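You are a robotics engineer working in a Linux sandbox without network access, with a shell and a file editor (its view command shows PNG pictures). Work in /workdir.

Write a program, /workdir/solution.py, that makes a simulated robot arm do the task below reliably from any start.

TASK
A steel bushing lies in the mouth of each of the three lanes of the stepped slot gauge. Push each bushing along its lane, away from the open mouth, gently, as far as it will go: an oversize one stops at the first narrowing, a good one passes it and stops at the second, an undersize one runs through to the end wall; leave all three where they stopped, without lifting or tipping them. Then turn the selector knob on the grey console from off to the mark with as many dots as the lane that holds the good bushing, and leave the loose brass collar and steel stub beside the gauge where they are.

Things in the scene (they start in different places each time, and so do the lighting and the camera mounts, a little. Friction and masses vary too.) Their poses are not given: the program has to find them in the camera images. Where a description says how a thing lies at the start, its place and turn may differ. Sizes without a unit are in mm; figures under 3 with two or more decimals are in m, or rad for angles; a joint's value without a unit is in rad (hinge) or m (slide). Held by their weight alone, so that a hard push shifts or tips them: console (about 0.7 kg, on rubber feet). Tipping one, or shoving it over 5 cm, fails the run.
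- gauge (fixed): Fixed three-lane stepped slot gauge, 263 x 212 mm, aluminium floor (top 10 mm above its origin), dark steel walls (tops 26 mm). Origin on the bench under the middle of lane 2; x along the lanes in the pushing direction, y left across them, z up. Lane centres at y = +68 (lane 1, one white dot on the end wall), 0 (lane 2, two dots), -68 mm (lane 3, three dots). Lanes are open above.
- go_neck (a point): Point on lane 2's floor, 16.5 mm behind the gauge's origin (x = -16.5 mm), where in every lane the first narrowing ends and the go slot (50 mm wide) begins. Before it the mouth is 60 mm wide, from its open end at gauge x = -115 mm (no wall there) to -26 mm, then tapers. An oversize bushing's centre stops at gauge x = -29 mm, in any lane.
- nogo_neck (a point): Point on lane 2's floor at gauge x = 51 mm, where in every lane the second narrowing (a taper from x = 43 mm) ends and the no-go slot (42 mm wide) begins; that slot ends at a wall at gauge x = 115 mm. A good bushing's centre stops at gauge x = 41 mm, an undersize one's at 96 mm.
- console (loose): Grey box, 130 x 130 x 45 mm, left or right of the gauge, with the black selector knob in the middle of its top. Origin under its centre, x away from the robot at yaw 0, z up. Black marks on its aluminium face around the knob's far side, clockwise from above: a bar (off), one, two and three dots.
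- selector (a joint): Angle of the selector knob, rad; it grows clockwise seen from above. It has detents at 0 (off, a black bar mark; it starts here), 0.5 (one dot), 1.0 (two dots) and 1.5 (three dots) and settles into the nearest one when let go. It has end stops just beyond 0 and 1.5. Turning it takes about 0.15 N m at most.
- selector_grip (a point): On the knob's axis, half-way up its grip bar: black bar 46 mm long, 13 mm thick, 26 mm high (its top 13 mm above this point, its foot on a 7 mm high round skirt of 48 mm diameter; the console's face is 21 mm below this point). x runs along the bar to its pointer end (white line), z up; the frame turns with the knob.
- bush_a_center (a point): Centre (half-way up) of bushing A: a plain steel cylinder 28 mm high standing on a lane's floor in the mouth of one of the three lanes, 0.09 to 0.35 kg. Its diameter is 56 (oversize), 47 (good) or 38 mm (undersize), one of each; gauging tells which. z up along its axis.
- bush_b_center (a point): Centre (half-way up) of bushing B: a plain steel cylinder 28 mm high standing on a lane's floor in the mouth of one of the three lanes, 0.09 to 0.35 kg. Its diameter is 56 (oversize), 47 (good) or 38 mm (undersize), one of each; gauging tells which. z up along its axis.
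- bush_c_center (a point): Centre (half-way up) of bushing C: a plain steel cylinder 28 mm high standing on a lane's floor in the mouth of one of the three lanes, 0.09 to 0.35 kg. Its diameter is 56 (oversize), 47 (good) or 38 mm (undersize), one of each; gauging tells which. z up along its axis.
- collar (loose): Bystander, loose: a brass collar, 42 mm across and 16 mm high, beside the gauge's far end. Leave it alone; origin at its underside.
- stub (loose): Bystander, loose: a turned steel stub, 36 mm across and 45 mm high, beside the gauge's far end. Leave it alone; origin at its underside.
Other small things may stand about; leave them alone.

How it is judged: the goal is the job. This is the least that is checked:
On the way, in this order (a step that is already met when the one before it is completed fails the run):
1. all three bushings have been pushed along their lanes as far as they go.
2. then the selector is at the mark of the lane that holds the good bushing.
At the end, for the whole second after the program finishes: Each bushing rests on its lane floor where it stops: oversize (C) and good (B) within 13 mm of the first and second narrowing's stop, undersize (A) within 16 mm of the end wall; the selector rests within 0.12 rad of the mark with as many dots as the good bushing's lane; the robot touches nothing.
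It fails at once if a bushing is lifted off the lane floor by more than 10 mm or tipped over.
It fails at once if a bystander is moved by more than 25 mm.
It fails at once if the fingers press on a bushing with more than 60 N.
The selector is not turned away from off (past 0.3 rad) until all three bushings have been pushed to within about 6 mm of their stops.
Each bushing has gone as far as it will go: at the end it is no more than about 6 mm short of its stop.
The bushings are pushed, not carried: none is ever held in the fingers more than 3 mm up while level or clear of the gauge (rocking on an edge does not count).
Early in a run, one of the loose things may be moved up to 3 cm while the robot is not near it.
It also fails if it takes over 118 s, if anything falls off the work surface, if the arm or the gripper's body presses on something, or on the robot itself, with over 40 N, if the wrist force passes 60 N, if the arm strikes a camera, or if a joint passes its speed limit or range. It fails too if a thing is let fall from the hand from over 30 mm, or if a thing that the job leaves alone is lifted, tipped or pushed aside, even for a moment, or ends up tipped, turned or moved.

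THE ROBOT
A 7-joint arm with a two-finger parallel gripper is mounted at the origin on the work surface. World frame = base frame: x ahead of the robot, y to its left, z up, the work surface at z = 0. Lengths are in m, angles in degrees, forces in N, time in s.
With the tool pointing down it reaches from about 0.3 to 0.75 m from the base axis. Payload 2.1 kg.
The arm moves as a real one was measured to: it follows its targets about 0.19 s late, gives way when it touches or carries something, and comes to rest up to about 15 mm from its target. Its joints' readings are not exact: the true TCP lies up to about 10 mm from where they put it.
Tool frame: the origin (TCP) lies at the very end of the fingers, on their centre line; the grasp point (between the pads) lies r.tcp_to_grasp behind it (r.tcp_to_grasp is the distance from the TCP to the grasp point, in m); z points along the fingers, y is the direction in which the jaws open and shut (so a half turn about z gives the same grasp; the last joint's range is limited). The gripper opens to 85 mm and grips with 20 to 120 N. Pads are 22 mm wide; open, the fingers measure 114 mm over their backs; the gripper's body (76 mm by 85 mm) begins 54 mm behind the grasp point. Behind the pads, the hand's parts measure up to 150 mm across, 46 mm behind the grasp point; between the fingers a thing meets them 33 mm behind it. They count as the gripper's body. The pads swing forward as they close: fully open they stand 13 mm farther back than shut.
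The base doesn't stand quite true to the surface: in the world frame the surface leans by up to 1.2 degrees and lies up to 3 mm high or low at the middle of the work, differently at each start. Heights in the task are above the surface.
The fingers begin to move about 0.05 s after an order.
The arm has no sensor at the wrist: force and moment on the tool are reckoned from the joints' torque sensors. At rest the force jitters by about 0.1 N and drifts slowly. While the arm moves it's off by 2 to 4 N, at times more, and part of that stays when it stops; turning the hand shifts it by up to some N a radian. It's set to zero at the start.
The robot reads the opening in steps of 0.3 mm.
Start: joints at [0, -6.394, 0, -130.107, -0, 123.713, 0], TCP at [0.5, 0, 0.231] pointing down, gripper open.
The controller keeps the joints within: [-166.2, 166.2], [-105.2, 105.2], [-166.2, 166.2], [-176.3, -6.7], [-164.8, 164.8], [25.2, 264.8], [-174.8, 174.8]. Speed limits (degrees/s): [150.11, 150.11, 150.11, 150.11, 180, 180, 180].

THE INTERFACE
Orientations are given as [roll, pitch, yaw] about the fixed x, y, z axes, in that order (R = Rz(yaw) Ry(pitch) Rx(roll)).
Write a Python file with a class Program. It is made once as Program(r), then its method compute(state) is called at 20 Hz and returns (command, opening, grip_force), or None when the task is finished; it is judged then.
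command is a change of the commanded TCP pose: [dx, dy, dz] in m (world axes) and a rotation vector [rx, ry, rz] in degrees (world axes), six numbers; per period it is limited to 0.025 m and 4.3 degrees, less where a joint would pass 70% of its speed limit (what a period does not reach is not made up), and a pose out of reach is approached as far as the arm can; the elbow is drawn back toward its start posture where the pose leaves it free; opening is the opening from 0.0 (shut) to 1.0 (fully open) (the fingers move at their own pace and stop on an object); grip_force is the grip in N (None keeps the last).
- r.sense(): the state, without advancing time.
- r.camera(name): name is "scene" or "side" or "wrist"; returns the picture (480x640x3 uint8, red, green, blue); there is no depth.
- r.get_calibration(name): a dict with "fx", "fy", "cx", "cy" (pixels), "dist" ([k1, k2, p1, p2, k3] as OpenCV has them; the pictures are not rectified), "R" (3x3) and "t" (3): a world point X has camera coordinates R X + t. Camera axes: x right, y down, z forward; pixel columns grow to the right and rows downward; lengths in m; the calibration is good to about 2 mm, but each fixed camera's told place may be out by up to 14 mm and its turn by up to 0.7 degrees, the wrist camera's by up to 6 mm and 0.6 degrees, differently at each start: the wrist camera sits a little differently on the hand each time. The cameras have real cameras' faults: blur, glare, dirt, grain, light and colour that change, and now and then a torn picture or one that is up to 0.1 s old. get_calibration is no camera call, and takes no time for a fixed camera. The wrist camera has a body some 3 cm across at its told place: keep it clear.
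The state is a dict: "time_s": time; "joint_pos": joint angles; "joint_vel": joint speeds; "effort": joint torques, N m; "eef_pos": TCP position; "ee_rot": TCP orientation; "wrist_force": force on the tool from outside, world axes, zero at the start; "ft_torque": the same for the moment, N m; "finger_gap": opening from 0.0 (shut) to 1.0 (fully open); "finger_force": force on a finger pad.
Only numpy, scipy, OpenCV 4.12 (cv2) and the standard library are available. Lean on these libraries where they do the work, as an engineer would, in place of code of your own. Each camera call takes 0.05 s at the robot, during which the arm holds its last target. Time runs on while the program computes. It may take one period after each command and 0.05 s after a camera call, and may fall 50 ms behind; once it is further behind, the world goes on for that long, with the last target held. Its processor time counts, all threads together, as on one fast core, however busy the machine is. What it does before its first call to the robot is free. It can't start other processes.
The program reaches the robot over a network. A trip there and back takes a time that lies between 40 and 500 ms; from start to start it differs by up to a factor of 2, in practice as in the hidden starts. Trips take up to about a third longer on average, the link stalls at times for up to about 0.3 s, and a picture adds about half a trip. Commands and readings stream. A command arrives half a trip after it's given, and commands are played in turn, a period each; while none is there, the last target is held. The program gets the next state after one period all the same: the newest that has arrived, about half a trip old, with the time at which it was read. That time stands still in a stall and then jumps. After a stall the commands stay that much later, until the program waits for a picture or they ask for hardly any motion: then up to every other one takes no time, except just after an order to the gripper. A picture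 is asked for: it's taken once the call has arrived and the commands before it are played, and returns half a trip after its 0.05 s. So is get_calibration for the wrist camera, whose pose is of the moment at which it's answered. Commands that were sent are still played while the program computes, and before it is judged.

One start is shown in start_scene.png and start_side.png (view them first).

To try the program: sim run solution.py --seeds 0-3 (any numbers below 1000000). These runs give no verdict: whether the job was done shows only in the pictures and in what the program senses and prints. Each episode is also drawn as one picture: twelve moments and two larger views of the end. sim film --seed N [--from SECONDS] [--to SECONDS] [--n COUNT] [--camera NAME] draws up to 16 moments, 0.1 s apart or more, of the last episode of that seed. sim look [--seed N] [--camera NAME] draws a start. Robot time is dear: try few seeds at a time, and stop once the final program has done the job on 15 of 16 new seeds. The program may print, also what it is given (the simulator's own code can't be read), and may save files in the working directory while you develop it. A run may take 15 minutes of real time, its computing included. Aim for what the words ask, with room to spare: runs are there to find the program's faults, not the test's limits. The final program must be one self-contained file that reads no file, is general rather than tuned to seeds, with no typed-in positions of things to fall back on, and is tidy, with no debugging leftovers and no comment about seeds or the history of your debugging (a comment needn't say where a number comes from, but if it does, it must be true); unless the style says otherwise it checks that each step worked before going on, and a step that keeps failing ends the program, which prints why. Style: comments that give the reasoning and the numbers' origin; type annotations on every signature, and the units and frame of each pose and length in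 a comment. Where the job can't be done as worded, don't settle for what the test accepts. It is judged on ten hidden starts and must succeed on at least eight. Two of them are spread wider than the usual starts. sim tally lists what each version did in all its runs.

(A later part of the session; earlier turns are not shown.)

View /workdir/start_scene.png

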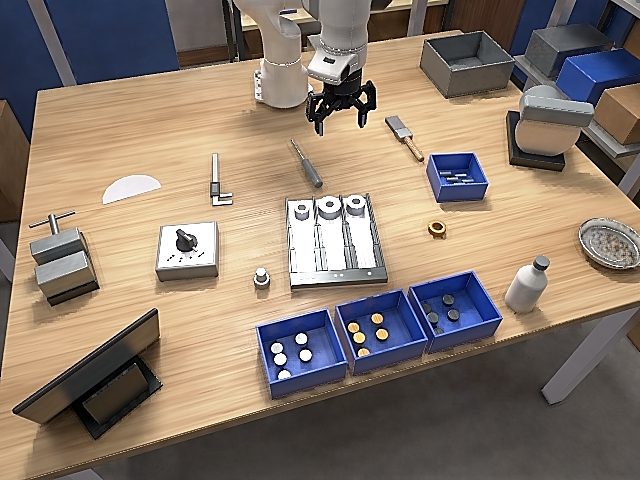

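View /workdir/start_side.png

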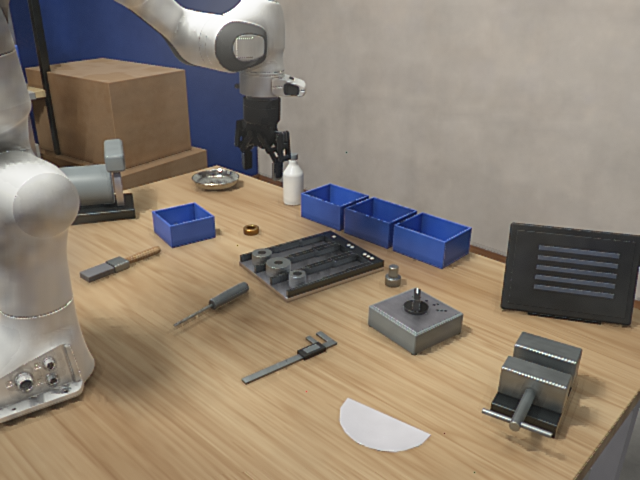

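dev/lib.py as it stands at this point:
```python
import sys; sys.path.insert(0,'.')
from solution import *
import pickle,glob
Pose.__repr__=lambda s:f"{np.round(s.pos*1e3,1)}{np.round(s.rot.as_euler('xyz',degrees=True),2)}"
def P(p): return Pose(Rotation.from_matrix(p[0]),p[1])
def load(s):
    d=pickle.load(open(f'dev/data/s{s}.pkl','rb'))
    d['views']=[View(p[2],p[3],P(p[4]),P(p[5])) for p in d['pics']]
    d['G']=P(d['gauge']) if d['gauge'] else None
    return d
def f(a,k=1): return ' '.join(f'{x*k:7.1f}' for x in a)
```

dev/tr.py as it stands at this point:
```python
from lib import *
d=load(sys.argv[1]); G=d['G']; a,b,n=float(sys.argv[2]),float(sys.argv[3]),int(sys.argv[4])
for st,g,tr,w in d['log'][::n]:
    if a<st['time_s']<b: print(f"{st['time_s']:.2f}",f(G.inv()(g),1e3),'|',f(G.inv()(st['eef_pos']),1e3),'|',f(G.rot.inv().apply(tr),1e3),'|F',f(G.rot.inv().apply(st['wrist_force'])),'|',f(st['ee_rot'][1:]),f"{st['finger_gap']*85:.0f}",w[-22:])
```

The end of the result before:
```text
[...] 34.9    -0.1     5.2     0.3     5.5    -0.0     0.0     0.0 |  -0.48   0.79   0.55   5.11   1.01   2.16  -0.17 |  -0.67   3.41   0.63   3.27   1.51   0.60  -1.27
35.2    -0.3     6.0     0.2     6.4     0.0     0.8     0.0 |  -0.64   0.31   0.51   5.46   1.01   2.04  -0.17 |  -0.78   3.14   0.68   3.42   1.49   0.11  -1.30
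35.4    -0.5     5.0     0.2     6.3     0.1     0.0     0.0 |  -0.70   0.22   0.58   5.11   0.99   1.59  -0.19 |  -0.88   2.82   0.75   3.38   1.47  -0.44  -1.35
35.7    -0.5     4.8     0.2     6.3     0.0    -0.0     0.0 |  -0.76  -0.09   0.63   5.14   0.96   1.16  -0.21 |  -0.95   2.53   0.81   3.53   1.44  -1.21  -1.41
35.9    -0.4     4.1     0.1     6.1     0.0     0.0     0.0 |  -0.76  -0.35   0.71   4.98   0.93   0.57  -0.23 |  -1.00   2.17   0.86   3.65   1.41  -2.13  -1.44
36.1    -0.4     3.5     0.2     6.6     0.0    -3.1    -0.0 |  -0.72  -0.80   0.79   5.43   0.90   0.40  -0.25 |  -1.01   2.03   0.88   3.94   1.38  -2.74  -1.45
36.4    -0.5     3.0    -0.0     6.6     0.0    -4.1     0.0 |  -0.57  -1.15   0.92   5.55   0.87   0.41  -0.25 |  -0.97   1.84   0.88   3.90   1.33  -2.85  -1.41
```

```bash
cd /workdir; cat > dev/c2.py <<'E'
from lib import *
def mk(s):
    n,im,c,st,p=s
    K=np.array([[c['fx'],0,c['cx']],[0,c['fy'],c['cy']],[0,0,1]])
    return View(cv2.undistort(im,K,c['dist']),K,WORLD,Pose(Rotation.from_matrix(c['R']),c['t']).inv())
Gs=[((.565,-.09,0),-9.3),((.6,.022,0),-12),((.62,-.14,0),6),((.526,.066,0),13.5)]
def show(v,G,q,dirs,z=0):
    out=''
    for y in LANE_Y:
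        b=find_discs(v,G,(-.06,y,BUSH_TOP_Z+z),(.12,.075),BORE_SIZE,False)
        out+=(f(b[0][:2],1e3) if len(b) else ' '*15)+'|'
    print(out,f(q),dirs)
def dirs(log,t):
    Q=np.array([l[0]['joint_pos'] for l in log if l[0]['time_s']<=t]); p=Q[0].copy()
    for q in Q: p=np.clip(p,q-.3,q+.3)
    return np.round((Q[-1]-p)/.3,1)
for k,(fn,(p,y)) in enumerate(zip(sorted(glob.glob('dev/data/probe_*')),Gs)):
    sh,log=pickle.load(open(fn,'rb')); G=Pose(Rotation.from_euler('z',y,degrees=True),np.array(p)); print(fn)
    z=[.008,-.003,-.003,.002][k]
    for s in sh[2:8]: print(f(s[4],1e3),end='|'); show(mk(s),G,s[3]['joint_pos'],dirs(log,s[3]['time_s']),z)
    if k in (0,3):
        d=load(k//3)
        for v,p in list(zip(d['views'],d['pics']))[:4]:
            print(f(v.carrier.pos,1e3),end='|'); show(v,G,[l[0] for l in d['log'] if l[0]['time_s']<p[1]][-1]['joint_pos'],dirs(d['log'],p[1]),z)
E
python3 dev/c2.py
```

```text
dev/data/probe_1799216544751.pkl
  498.9     0.0   230.3|  -70.2    79.5|  -71.4    10.1|  -37.4   -61.0|     0.0    -6.4     0.0  -130.3     0.0   123.7    -0.0 [0. 0. 0. 0. 0. 0. 0.]
  450.0     0.0   400.0|  -68.6    71.1|  -70.6     1.5|  -37.4   -69.5|     0.0   -20.3    -0.0  -119.8    -0.0   100.3     0.0 [ 0.  -0.7 -0.   1.  -0.  -1.   0. ]
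  450.0   200.0   400.0|  -60.9    72.6|               |               |    14.0   -13.4     8.8  -113.0     1.9   100.3    21.7 [ 1.  1. -1.  1.  1. -1.  1.]
  450.0  -200.0   400.0|  -76.5    66.8|  -78.6    -1.8|  -46.3   -70.3|   -10.8   -13.5   -11.3  -112.8    -3.4    99.6   -20.7 [-1.  1.  1.  1. -1. -1. -1.]
  470.0  -250.0   220.0|               |               |  -47.5   -62.2|   -20.2     0.2    -7.5  -124.4    -1.1   123.5   -26.6 [-1.  1.  1. -1.  1.  1. -1.]
  500.0     0.0   230.0|  -70.3    79.8|  -71.6    10.5|  -37.6   -60.6|    -6.6    -5.5     6.5  -129.7     0.1   123.5    -0.9 [ 1.  -1.  -0.4 -1.   1.   1.   1. ]
  518.6     0.0   395.8|  -68.4    70.7|  -70.8     1.2|  -37.8   -69.8|    -0.0    -8.6     0.0  -108.3     0.0   100.5    -0.0 [ 0.  1. -0.  1.  0. -1. -0.]
  532.6   -85.6   329.4|  -73.1    68.1|  -75.4    -0.9|  -42.7   -71.2|    -7.1    -3.0    -2.0  -111.2     0.0   107.1    54.8 [-1.  1. -1. -1.  0.  1.  1.]
  533.4   -85.8   329.6|  -73.5    75.0|  -75.8     5.7|  -43.1   -63.6|    -7.1    -3.0    -2.0  -111.2    -0.0   107.3   -53.8 [-1.  1. -1. -1. -0.  1. -1.]
  542.9   -89.3   249.8|  -72.2    75.5|  -73.9     6.8|  -40.8   -63.0|    -7.7     1.5    -1.6  -117.6    -0.0   118.3    -0.5 [-1.   1.   0.2 -1.  -0.   1.   1. ]
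dev/data/probe_1799216546477.pkl
  498.9     0.0   230.3|  -65.6    78.5|  -73.5     8.9|  -69.7   -59.5|     0.0    -6.4    -0.0  -130.3     0.0   123.7    -0.0 [0. 0. 0. 0. 0. 0. 0.]
  450.0     0.0   400.0|  -63.7    71.2|  -71.9     2.3|  -68.4   -66.0|     0.0   -20.3    -0.0  -119.8     0.0   100.2    -0.0 [-0.  -0.9  0.   1.  -0.  -1.   0. ]
  450.0   200.0   400.0|  -57.7    73.0|  -66.2     4.3|  -62.8   -65.5|    14.0   -13.4     8.8  -113.0     1.9   100.2    21.7 [ 1.  1. -1.  1.  1. -1.  1.]
  450.0  -200.0   400.0|               |  -78.7     0.1|  -75.0   -67.4|   -10.8   -13.5   -11.3  -112.8    -3.4    99.6   -20.7 [-1.  1.  1.  1. -1. -1. -1.]
  470.0  -250.0   220.0|               |               |               |   -20.2     0.2    -7.5  -124.4    -1.1   123.5   -26.6 [-1.  1.  1. -1.  1.  1. -1.]
  500.0     0.0   230.0|  -65.8    78.8|  -73.6     9.3|  -69.6   -58.8|    -6.6    -5.5     6.5  -129.9     0.2   123.5    -0.9 [ 1.  -1.   0.6 -1.   1.   1.   1. ]
dev/data/probe_1799216548675.pkl
  498.9     0.0   230.3|               |               |               |     0.0    -6.4    -0.0  -130.3    -0.0   123.7     0.0 [0. 0. 0. 0. 0. 0. 0.]
  450.0     0.0   400.0|               |  -85.1    18.1|               |     0.0   -20.3     0.0  -119.8     0.0   100.3    -0.0 [-0.  -0.8  0.   1.  -0.  -1.  -0. ]
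  450.0   200.0   400.0|               |               |               |    14.0   -13.4     8.8  -113.0     1.9   100.3    21.7 [ 1.  1. -1.  1.  1. -1.  1.]
  450.0  -200.0   400.0|               |               |               |   -10.8   -13.5   -11.3  -112.8    -3.4    99.6   -20.7 [-1.  1.  1.  1. -1. -1. -1.]
  470.0  -250.0   220.0|               |               |               |   -20.2     0.1    -7.5  -124.4    -1.1   123.4   -26.6 [-1.  1.  1. -1.  1.  1. -1.]
  500.0     0.0   230.0|               |               |               |    -6.6    -5.5     6.5  -129.7     0.1   123.4    -0.9 [ 1.  -1.   0.6 -1.   1.   1.   1. ]
dev/data/probe_1799216548731.pkl
  498.9     0.0   230.3|  -78.4    74.4|  -72.2     5.8|  -78.1   -60.3|    -0.0    -6.4     0.0  -130.3    -0.0   123.7     0.0 [0. 0. 0. 0. 0. 0. 0.]
  450.0     0.0   400.0|  -78.4    67.8|  -73.1    -1.2|  -79.3   -67.3|     0.0   -20.3    -0.0  -119.8    -0.0   100.3    -0.0 [ 0.  -0.7 -0.   1.  -0.  -1.   0. ]
  450.0   200.0   400.0|  -71.7    68.7|  -66.1    -2.2|  -72.6   -69.6|    14.0   -13.4     8.8  -113.0     1.9   100.3    21.7 [ 1.  1. -1.  1.  1. -1.  1.]
  450.0  -200.0   400.0|               |  -81.0    -1.4|  -87.1   -66.2|   -10.8   -13.5   -11.3  -112.8    -3.4    99.6   -20.7 [-1.  1.  1.  1. -1. -1. -1.]
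  470.0  -250.0   220.0|               |               |               |   -20.2     0.2    -7.5  -124.4    -1.1   123.5   -26.6 [-1.  1.  1. -1.  1.  1. -1.]
  500.0     0.0   230.0|  -78.4    74.7|  -72.2     6.2|  -78.0   -60.0|    -6.6    -5.5     6.5  -129.8     0.1   123.5    -0.9 [ 1.  -1.   0.7 -1.   1.   1.   1. ]
  518.6     0.0   395.8|  -78.5    67.3|  -73.3    -1.6|  -79.8   -67.7|    -0.0    -8.6     0.0  -108.3    -0.0   100.5    -0.0 [-0.  1.  0.  1. -0. -1. -0.]
  486.9    50.5   327.6|  -80.6    70.1|  -75.2     0.2|  -81.5   -66.5|     1.1   -11.4     4.9  -120.7     0.1   108.0    46.8 [ 1.  -1.  -0.3 -1.   0.2  1.   1. ]
  486.8    56.1   327.6|  -73.8    75.9|  -68.2     7.0|  -74.6   -59.2|    10.4   -11.4    -3.9  -120.7    -0.1   108.1   -60.7 [ 1.  -1.  -1.  -1.  -0.2  1.  -1. ]
  492.9    55.1   250.1|  -75.6    74.6|  -69.7     5.4|  -75.5   -61.2|     6.3    -7.6     0.1  -128.3    -0.1   119.9    -7.6 [-1.   1.   1.  -1.  -0.2  1.   1. ]
```

```bash
cd /workdir; cat > dev/c3.py <<'E'
from lib import *
DH=[(0,.333,0),(0,0,-90),(0,.316,90),(.0825,0,90),(-.0825,.384,-90),(0,0,90),(.088,0,90)]
def fk(q):
    T=np.eye(4)
    for (a,d,al),x in zip(DH,q):
        ca,sa,c,s=np.cos(np.radians(al)),np.sin(np.radians(al)),np.cos(x),np.sin(x)
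        T=T@np.array([[c,-s,0,a],[s*ca,c*ca,-sa,-sa*d],[s*sa,c*sa,ca,ca*d],[0,0,0,1]])
    return Pose(Rotation.from_matrix(T[:3,:3]),T[:3,3])
Gs=[((.565,-.09,0),-9.3),((.6,.022,0),-12),((.62,-.11,0),3),((.526,.066,0),13.5)]
for k,(fn,(p,y)) in enumerate(zip(sorted(glob.glob('dev/data/probe_*')),Gs)):
    sh,log=pickle.load(open(fn,'rb')); G=Pose(Rotation.from_euler('z',y,degrees=True),np.array(p))
    ps=lambda st:Pose(Rotation.from_euler('xyz',st['ee_rot'],degrees=True),st['eef_pos'])
    st=sh[2][3]; c=sh[2][2]; tool=fk(np.radians(st['joint_pos'])).inv()*ps(st); print(tool, fk(np.radians(sh[6][3]['joint_pos'])).inv()*ps(sh[6][3]))
    K=np.array([[c['fx'],0,c['cx']],[0,c['fy'],c['cy']],[0,0,1]]); M=ps(st).inv()*Pose(Rotation.from_matrix(c['R']),c['t']).inv()
    V=[(View(cv2.undistort(s[1],K,c['dist']),K,ps(s[3]),M),s[3]['joint_pos']) for s in sh[2:9]]
    if k in (0,3):
        d=load(k//3)
        for i in (0,1,2,3,6,7): V.append((replace(d['views'][i],mount=M),[l[0] for l in d['log'] if l[0]['time_s']>=d['pics'][i][1]][0]['joint_pos']))
    obs=[]; D0=None
    for i,(v,q) in enumerate(V):
        g=find_gauge(v,G((.13,0,0)),.15); dd=find_dial(v,v.carrier.pos,.3)
        if g: obs.append((i,'g',g.marks,g.pixels))
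        if dd: obs.append((i,'d',dd.marks,dd.pixels)); D0=dd.pose
        for n,y in enumerate(LANE_Y):
            b=find_discs(v,G,(-.06,y,BUSH_TOP_Z),(.12,.075),BORE_SIZE,False)
            if len(b):
                px=v.project(G,b[:1])
                if 30<px[0,0]<610 and 30<px[0,1]<330: obs.append((i,n,None,px))
    for js in (1e-6,2):
      sp=np.r_[[.004]*3,np.radians([.35]*3),[.05]*3,np.radians([1,1,10]),[.05]*3,np.radians([1,1,10]),[.05]*6,np.radians([js]*7),.002,.0005]
      def mis(x):
        c=x*sp; m=M.nudged(c[:6]); g=G.nudged(c[6:12]); D=D0.nudged(c[12:18]); b=np.c_[c[18:24].reshape(3,2)+np.c_[[-.07]*3,LANE_Y],[BUSH_TOP_Z]*3]
        W=[replace(v,mount=m,carrier=fk(np.radians(q)+c[24:31])*tool) for v,q in V]; o=[]
        for i,t,mk,px in obs:
            if t=='g': o.append(W[i].project(g,mk)-px)
            elif t=='d':
                r=np.hypot(mk[:,0],mk[:,1]); mk=mk.copy(); mk[:,:2]*=((r+c[31]+c[32]*(r-.042)/.008)/r)[:,None]; o.append(W[i].project(D,mk)-px)
            else: o.append(W[i].project(g,b[t:t+1])-px)
        return np.concatenate(o).ravel()
      r=least_squares(lambda x:np.r_[mis(x)/.4,x],np.zeros(len(sp))); c=r.x*sp; sd=np.sqrt(np.diag(np.linalg.inv(r.jac.T@r.jac)))*sp
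      print(k,len(obs),'rms',np.sqrt(np.mean(mis(r.x)**2)).round(2),'mount',f(M.rot.apply(c[:3]),1e3),np.degrees(c[3:6]).round(2),G.nudged(c[6:12]),D0.nudged(c[12:18]))
      print('    q',np.degrees(c[24:31]).round(2),np.degrees(sd[24:31]).round(2),c[31:]*1e3)
E
python3 dev/c3.py
```

```text
[  0.   -0.  280.4][0. 0. 0.] [  0.   -0.  280.4][0. 0. 0.]
0 35 rms 2.24 mount   -13.8    16.0   -56.9 [-1.36  1.9   1.64] [563.9 -87.3  67.4][  0.6   -2.74 -11.09] [ 516.3 -343.    58.8][ 0.65 -1.47 40.26]
    q [-0.  0. -0. -0.  0.  0. -0.] [0. 0. 0. 0. 0. 0. 0.] [-0.29039263  0.07734623]
0 35 rms 0.21 mount    -4.0     3.5     0.8 [0.08 0.41 0.16] [564.  -71.6   3.3][  0.15  -0.28 -10.45] [ 517.1 -328.5    2.5][ 0.41 -0.55 40.6 ]
    q [-0.23 -0.05  0.26 -0.37  1.64  0.17 -0.33] [1.68 0.18 0.1  0.09 0.04 0.06 0.35] [-1.01699481 -0.06994556]
[ -0.   -0.  280.4][0. 0. 0.] [  0.   -0.  280.4][ 0.  0. -0.]
1 16 rms 0.57 mount    -0.9    -1.4     1.6 [-0.07  1.64  1.7 ] [607.1  38.3  -2.4][  2.32  -0.57 -12.99] [ 535.2 -232.3  -16.1][ 0.07 -0.06 35.5 ]
    q [-0. -0. -0. -0.  0. -0. -0.] [0. 0. 0. 0. 0. 0. 0.] [-0.06491068 -0.08125991]
1 16 rms 0.16 mount     0.1    -0.7     0.4 [-0.02 -0.   -0.01] [6.023e+02 2.910e+01 3.000e-01][  0.81  -0.03 -13.13] [ 534.5 -241.   -15.1][ 0.05 -0.04 36.04]
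    q [-0.13 -0.4  -0.66 -0.7   1.14  0.17 -0.11] [1.68 0.3  0.35 0.36 0.23 0.35 0.43] [-0.13058701 -0.05625717]
[  0.   -0.  280.4][0. 0. 0.] [  0.   -0.  280.4][0. 0. 0.]
2 11 rms 0.34 mount    -0.1     1.0    -0.1 [-0.5   2.55  1.94] [ 600.6 -102.5    0.8][ 2.07 -0.27  2.88] [566.8 250.4   5.6][ 0.45 -0.71 24.1 ]
    q [ 0.  0.  0. -0. -0.  0.  0.] [0. 0. 0. 0. 0. 0. 0.] [-0.14543426 -0.10741158]
2 11 rms 0.06 mount     0.3     0.0     0.1 [-0.04 -0.08 -0.04] [ 596.7 -107.4    1.3][ 0.74 -0.1   3.14] [551.2 241.1   3.8][ 2.000e-02 -1.700e-01  2.549e+01]
    q [-0.24 -0.32  0.11 -0.52  1.74 -0.05 -0.46] [1.76 0.43 0.83 0.4  0.29 0.35 0.48] [-0.93734903 -0.19021333]
[ -0.   -0.  280.4][0. 0. 0.] [  0.   -0.  280.4][0. 0. 0.]
3 38 rms 1.53 mount    -5.5    10.5   -19.3 [-0.19  1.53  2.17] [523.9  70.3  21.2][ 0.55  0.03 11.34] [422.5 321.6  24.6][ 0.33 -0.5  34.61]
    q [-0.  0. -0.  0. -0. -0. -0.] [0. 0. 0. 0. 0. 0. 0.] [-0.9039746  -0.16137518]
3 38 rms 0.26 mount    -5.2    -2.8     0.4 [-0.19  0.15  0.02] [517.7  84.3   5. ][1.000e-02 4.000e-01 1.248e+01] [413.7 330.4   8.2][-0.18  0.12 35.41]
    q [-0.33 -0.31  0.32 -0.26  1.52 -0.19 -0.06] [1.72 0.15 0.11 0.07 0.04 0.07 0.35] [-1.23208809 -0.22570419]
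```

```bash
cd /workdir; cat > dev/c4.py <<'E'
from lib import *
exec(open('dev/c3.py').read().split('Gs=')[0])
tool=Pose(Rotation.identity(),np.array([0,0,.2804])); v0=load(0)['views'][0]; M=v0.mount
q0=np.radians([0,-6.4,0,-130,0,123.7,0])
def ik(p):
    def e(q):
        d=fk(q)*tool; return np.r_[d.pos-p.pos,(d.rot*p.rot.inv()).as_rotvec(),1e-3*(q-q0)]
    return least_squares(e,q0).x
G=Pose(Rotation.from_euler('z',.15),np.array([.56,.05,0]))
pts=np.r_[GAUGE_DOTS,np.c_[[-.07]*3,LANE_Y,[BUSH_TOP_Z]*3]]
sp=np.r_[[.0035]*3,np.radians([.35]*3),[.05]*3,np.radians([.7,.7,10]),[.05]*6,np.radians([.5]*4+[1.5]*3)]
def hp(s): return hand_down(G(s[:3]),G.yaw+np.radians(s[3]))
T=[ik(hp(s)) for s in [(.01,0,.01,0),(-.12,.068,.018,0),(.066,-.068,.018,0)]]
qa,qb=ik(hp((-.05,.28,.13,40))),ik(hp((-.07,.26,.06,40)))
for name,S in dict(cur=[(-.04,0,.33,-55),(-.04,0,.33,55),(-.015,.01,.27,0)],
  spread=[(-.04,.06,.33,-55),(-.04,-.06,.33,55),(-.015,.01,.27,0)],
  wide=[(0,.05,.25,-80),(0,-.05,.25,80),(-.015,.01,.27,0)],
  widelow=[(0.02,.02,.18,-85),(0.02,-.02,.18,85),(-.015,.01,.27,0)],
  widelow2=[(0.02,.02,.18,-85),(0.02,-.02,.18,85)],
  widelow3=[(0.02,.02,.2,-75),(0.02,-.02,.2,75)],
  ).items():
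    Q=[ik(hand_down((.52,0,.4),0))]+[ik(hp(s)) for s in S]
    def mis(x):
        c=x*sp; p=pts.copy(); p[6:,:2]+=c[12:18].reshape(3,2)
        return np.concatenate([replace(v0,mount=M.nudged(c[:6]),carrier=fk(q+c[18:])*tool).project(G.nudged(c[6:12]),p) for q in Q]).ravel()
    def pr(x):
        c=x*sp; o=np.array([G.nudged(c[6:12]).inv()((fk(q+c[18:])*tool).pos) for q in T]); z=o[0,2]; o[1:,2]-=z
        k=(fk(qa)*tool*M)((fk(qa+c[18:])*tool*M.nudged(c[:6])).inv()((fk(qb+c[18:])*tool).pos))-[0,0,z]
        return np.r_[o.ravel(),k]
    I=np.eye(len(sp)); J=np.array([(mis(e*1e-3)-mis(e*0))*1e3 for e in I]).T/.4; A=np.array([(pr(e*1e-3)-pr(e*0))*1e3 for e in I]).T
    C=np.linalg.inv(J.T@J+I); px=mis(I[0]*0).reshape(-1,2)[9:]; print(name.ljust(9),f(np.sqrt(np.diag(A@C@A.T)),1e3),px.min(0).round(),px.max(0).round())
E
python3 dev/c4.py; python3 dev/tr.py 0 57 70 5
```

```text
cur           1.0     0.9     3.7     1.0     1.4     0.8     1.3     0.9     0.5     0.8     0.7     0.9 [55. 67.] [535. 385.]
spread        1.0     0.8     3.6     1.1     1.0     0.5     1.1     0.7     0.3     0.8     0.7     0.7 [107.  99.] [485. 421.]
wide          0.7     0.4     3.6     0.7     0.7     0.4     0.8     0.4     0.3     0.6     0.4     0.6 [79. 99.] [510. 408.]
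widelow       0.6     0.4     3.5     0.4     1.2     0.5     1.0     0.3     0.3     0.5     0.4     0.4 [53. 99.] [527. 411.]
widelow2      0.9     0.8     3.5     0.8     3.4     0.8     2.1     0.7     0.4     1.1     0.7     0.4 [ 53. 107.] [527. 411.]
widelow3      1.0     0.9     3.5     0.7     3.5     0.8     2.2     0.6     0.4     1.2     0.7     0.5 [61. 75.] [520. 416.]
57.12     0.9  -254.7    93.0 |    19.3  -228.1   121.9 |    13.1     1.6    -2.4 |F    -7.8    -2.3    -1.8 |    -0.2    41.0 85 select/move
57.39    -0.7  -257.3    88.4 |    19.1  -229.4   120.0 |    13.1     1.6    -2.4 |F    -7.1    -0.8    -0.9 |    -0.2    41.2 56 select/settle/rest
57.63    -0.7  -257.3    88.4 |    13.9  -242.5    99.9 |    13.1     1.6    -2.4 |F    -7.7    -2.5     0.3 |    -0.2    41.4 42 select/settle/rest
57.89    -0.7  -257.3    88.4 |     9.3  -250.6    84.2 |    13.1     1.6    -2.4 |F    -6.2    -1.1    -0.2 |    -0.1    41.4 42 select/settle/rest
58.13    -0.7  -257.3    88.4 |     9.7  -250.7    84.3 |     8.6    -1.2    -0.5 |F    -6.8    -0.4    -0.3 |    -0.1    41.4 42 select/settle
58.40    -0.7  -257.3    88.4 |     9.7  -250.7    84.3 |     4.0    -4.1     1.3 |F    -6.9    -0.6    -0.1 |    -0.1    41.5 42 select/settle
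58.64    -0.7  -257.3    88.4 |     9.1  -252.0    84.3 |    -0.4    -6.7     3.1 |F    -6.8    -0.2    -0.4 |    -0.0    41.5 42 select/settle
58.89    -0.7  -257.3    88.4 |     7.3  -256.0    84.4 |    -4.3    -8.0     4.8 |F    -7.3     1.1    -1.9 |     0.1    41.6 42 select/settle
59.12    -0.7  -257.3    88.4 |     3.9  -259.5    85.5 |    -7.0    -7.6     6.4 |F    -6.4    -0.6    -1.5 |     0.1    41.6 42 select/settle
59.39    -0.7  -257.3    88.4 |    -0.5  -261.4    87.8 |    -7.8    -6.1     7.0 |F    -5.2    -0.4    -1.5 |     0.2    41.6 42 select/settle
59.64    -0.7  -257.3    88.4 |    -3.6  -261.2    89.6 |    -7.0    -4.2     6.8 |F    -5.5    -0.8    -1.1 |     0.2    41.6 42 select/settle
59.88    -0.7  -257.3    88.4 |    -5.4  -260.4    90.6 |    -5.3    -2.8     6.0 |F    -5.2    -1.4    -1.3 |     0.2    41.6 42 select/settle
60.14    -0.7  -257.3    88.4 |    -6.1  -260.1    90.6 |    -3.0    -1.5     5.0 |F    -4.4    -1.5    -2.1 |     0.2    41.6 42 select/settle
60.40    -0.7  -257.3    88.4 |    -6.0  -260.0    90.6 |    -0.6    -0.3     4.0 |F    -5.0    -1.5    -1.9 |     0.2    41.6 42 select/settle
60.64    -0.7  -257.3    88.4 |    -5.4  -258.9    90.6 |     1.6     0.8     3.0 |F    -5.0    -2.9    -1.4 |     0.2    41.7 42 select/settle
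60.88    -0.7  -257.3    88.4 |    -4.4  -257.1    90.7 |     3.4     1.0     2.1 |F    -5.3    -3.8    -1.3 |     0.2    41.9 42 select/settle
61.15    -0.7  -257.3    80.9 |    -3.6  -255.4    90.7 |     4.8     0.5     2.1 |F    -4.9    -4.0    -0.7 |     0.2    42.1 42 select/slide
61.40    -0.7  -257.3    73.4 |    -3.0  -254.6    90.7 |     5.9    -0.5     2.1 |F    -5.3    -3.3    -0.2 |     0.2    42.2 42 select/slide
61.63    -0.7  -257.3    65.9 |    -2.4  -254.6    87.9 |     6.8    -1.7     2.1 |F    -5.8    -1.6    -0.8 |     0.1    42.2 42 select/slide
61.90    -0.7  -257.3    58.4 |    -2.1  -254.7    78.8 |     7.4    -2.8     2.1 |F    -6.2    -0.1    -0.8 |     0.1    42.2 42 select/slide
62.14    -0.7  -257.3    55.4 |    -1.8  -254.8    71.1 |     8.0    -3.9     2.1 |F    -6.8    -0.3     0.7 |     0.1    42.2 42 select/slide
62.35    -0.7  -257.3    55.4 |    -1.6  -254.9    65.0 |     8.4    -5.0     2.1 |F    -8.4    -2.2     1.1 |     0.1    42.2 42 select/slide
62.65    -0.7  -257.3    55.4 |    -1.1  -255.2    58.5 |     8.5    -5.2     2.1 |F    -8.3    -2.1     0.7 |     0.1    42.2 42 select/settle/rest
62.89    -0.7  -257.3    55.4 |     0.3  -255.8    59.1 |     8.5    -5.2     2.1 |F    -8.5    -1.4    -0.3 |     0.1    42.2 42 select/settle/rest
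63.13    -0.7  -257.3    55.4 |     0.8  -256.0    59.5 |     8.0    -5.6     0.6 |F    -8.6    -1.5     0.2 |     0.1    42.2 42 select/settle
63.39    -0.7  -257.3    55.4 |     0.7  -256.0    59.3 |     7.3    -6.1    -1.1 |F    -8.5    -1.4     0.1 |     0.1    42.2 42 select/settle
63.63    -0.7  -257.3    55.4 |     0.5  -255.9    58.6 |     6.8    -6.7    -2.7 |F    -8.3    -2.5     0.2 |     0.1    42.2 42 select/settle
63.88    -0.7  -257.3    55.4 |     0.2  -255.8    56.8 |     6.3    -7.3    -3.6 |F    -7.5    -2.3     0.1 |     0.1    42.2 42 select/settle
64.12    -0.7  -257.3    55.4 |     0.1  -256.0    55.3 |     6.0    -7.9    -3.8 |F    -7.1    -2.4     0.7 |     0.1    42.2 42 select/settle
64.40    -0.7  -257.3    55.4 |    -0.3  -256.8    53.9 |     5.9    -8.1    -3.7 |F    -7.4    -2.9     2.0 |     0.2    42.1 42 select/pause
64.64    -0.7  -257.3    55.4 |    -0.5  -257.3    53.6 |     5.9    -8.1    -3.7 |F    -7.4    -2.6     1.8 |     0.2    42.1 39 select/pause
64.89    -0.7  -257.3    55.4 |    -1.3  -256.9    54.6 |     5.9    -8.1    -3.7 |F    -9.5     0.5     3.8 |     0.2    42.1 12 select/pause
65.13    -0.7  -257.3    55.4 |    -1.3  -256.9    54.6 |     5.9    -8.1    -3.7 |F    -9.2     0.6     2.3 |     0.2    42.1 12 select/move
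65.38    -0.7  -257.3    55.4 |    -1.3  -256.8    54.6 |     5.9    -8.1    -3.7 |F    -9.1     0.8     2.3 |     0.2    42.1 12 select/move
65.57    -0.7  -257.3    55.4 |    -1.3  -256.8    54.6 |     5.9    -8.1    -3.7 |F    -9.1     0.8     2.3 |     0.2    42.1 12 select/move
65.88    -0.7  -257.3    55.4 |    -1.3  -256.8    54.6 |     5.9    -8.1    -3.7 |F    -8.7     0.4     3.5 |     0.2    37.2 12 select/move
66.15    -0.7  -257.3    55.4 |    -1.3  -256.9    54.6 |     5.9    -8.1    -3.7 |F    -6.9     2.5     2.1 |     0.2    30.9 12 select/move
66.38    -0.7  -257.3    55.4 |    -1.2  -256.8    54.8 |     5.9    -8.1    -3.7 |F    -7.3     3.0     2.4 |     0.4    18.1 12 select/move
66.62    -0.7  -257.3    55.4 |    -1.0  -256.5    54.9 |     5.9    -8.1    -3.7 |F    -2.7     2.5    -0.9 |     0.7     2.3 12 select/move
66.89    -0.7  -257.3    55.4 |    -0.7  -256.9    55.0 |     5.9    -8.1    -3.7 |F     0.6     3.0     1.3 |     0.8   -15.8 12 select/move
67.15    -0.7  -257.3    55.4 |    -0.4  -256.7    55.1 |     5.9    -8.1    -3.7 |F     2.9     3.0     0.4 |     0.9   -30.3 12 select/rest
67.37    -0.7  -257.3    55.4 |    -0.3  -257.5    55.0 |     5.9    -8.1    -3.7 |F     4.2    -0.0     2.0 |     0.9   -38.9 12 select/rest
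67.64    -0.7  -257.3    55.4 |    -0.3  -257.5    54.9 |     5.9    -8.1    -3.7 |F     3.9     0.4     1.1 |     0.9   -42.5 12 select/rest
67.90    -0.7  -257.3    55.4 |    -0.2  -257.4    55.0 |     5.9    -8.1    -3.7 |F     4.5    -0.5     1.0 |     0.8   -43.1 12 select/rest
68.14    -0.7  -257.3    55.4 |    -0.2  -257.3    54.7 |     5.9    -8.1    -3.7 |F     2.3     0.0     4.7 |     0.9   -43.2 12 select/rest
68.40    -0.7  -257.3    55.4 |    -0.2  -257.3    54.7 |     5.9    -8.1    -3.7 |F     1.7     0.4     5.6 |     0.9   -43.3 12 select/pause
68.61    -0.7  -257.3    55.4 |    -0.2  -257.3    54.7 |     5.9    -8.1    -3.7 |F     1.6     0.2     5.7 |     0.9   -43.3 12 select/pause
68.89    -0.7  -257.3    55.4 |    -0.1  -257.6    54.3 |     5.9    -8.1    -3.7 |F     4.4    -2.4     0.1 |     0.9   -43.3 19 select/pause
69.14    -0.7  -257.3    83.4 |    -0.8  -259.5    53.4 |     5.9    -8.1    -3.7 |F     5.3    -1.9    -0.5 |     0.9   -43.4 42 select/move
69.40     0.4  -258.0   104.3 |    -0.7  -259.5    53.2 |     5.9    -8.1    -3.7 |F     5.0    -1.7    -0.5 |     0.9   -43.4 42 ew_dial/look_from/move
69.64    21.2  -271.5   121.1 |     1.0  -260.2    54.6 |     5.9    -8.1    -3.7 |F     4.1    -2.6    -2.0 |     0.7   -43.3 42 ew_dial/look_from/move
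69.88    25.2  -274.2   124.4 |     9.1  -263.8    76.9 |     5.9    -8.1    -3.7 |F     6.8    -1.6    -0.3 |    -0.5   -43.3 42 ew_dial/look_from/rest
```

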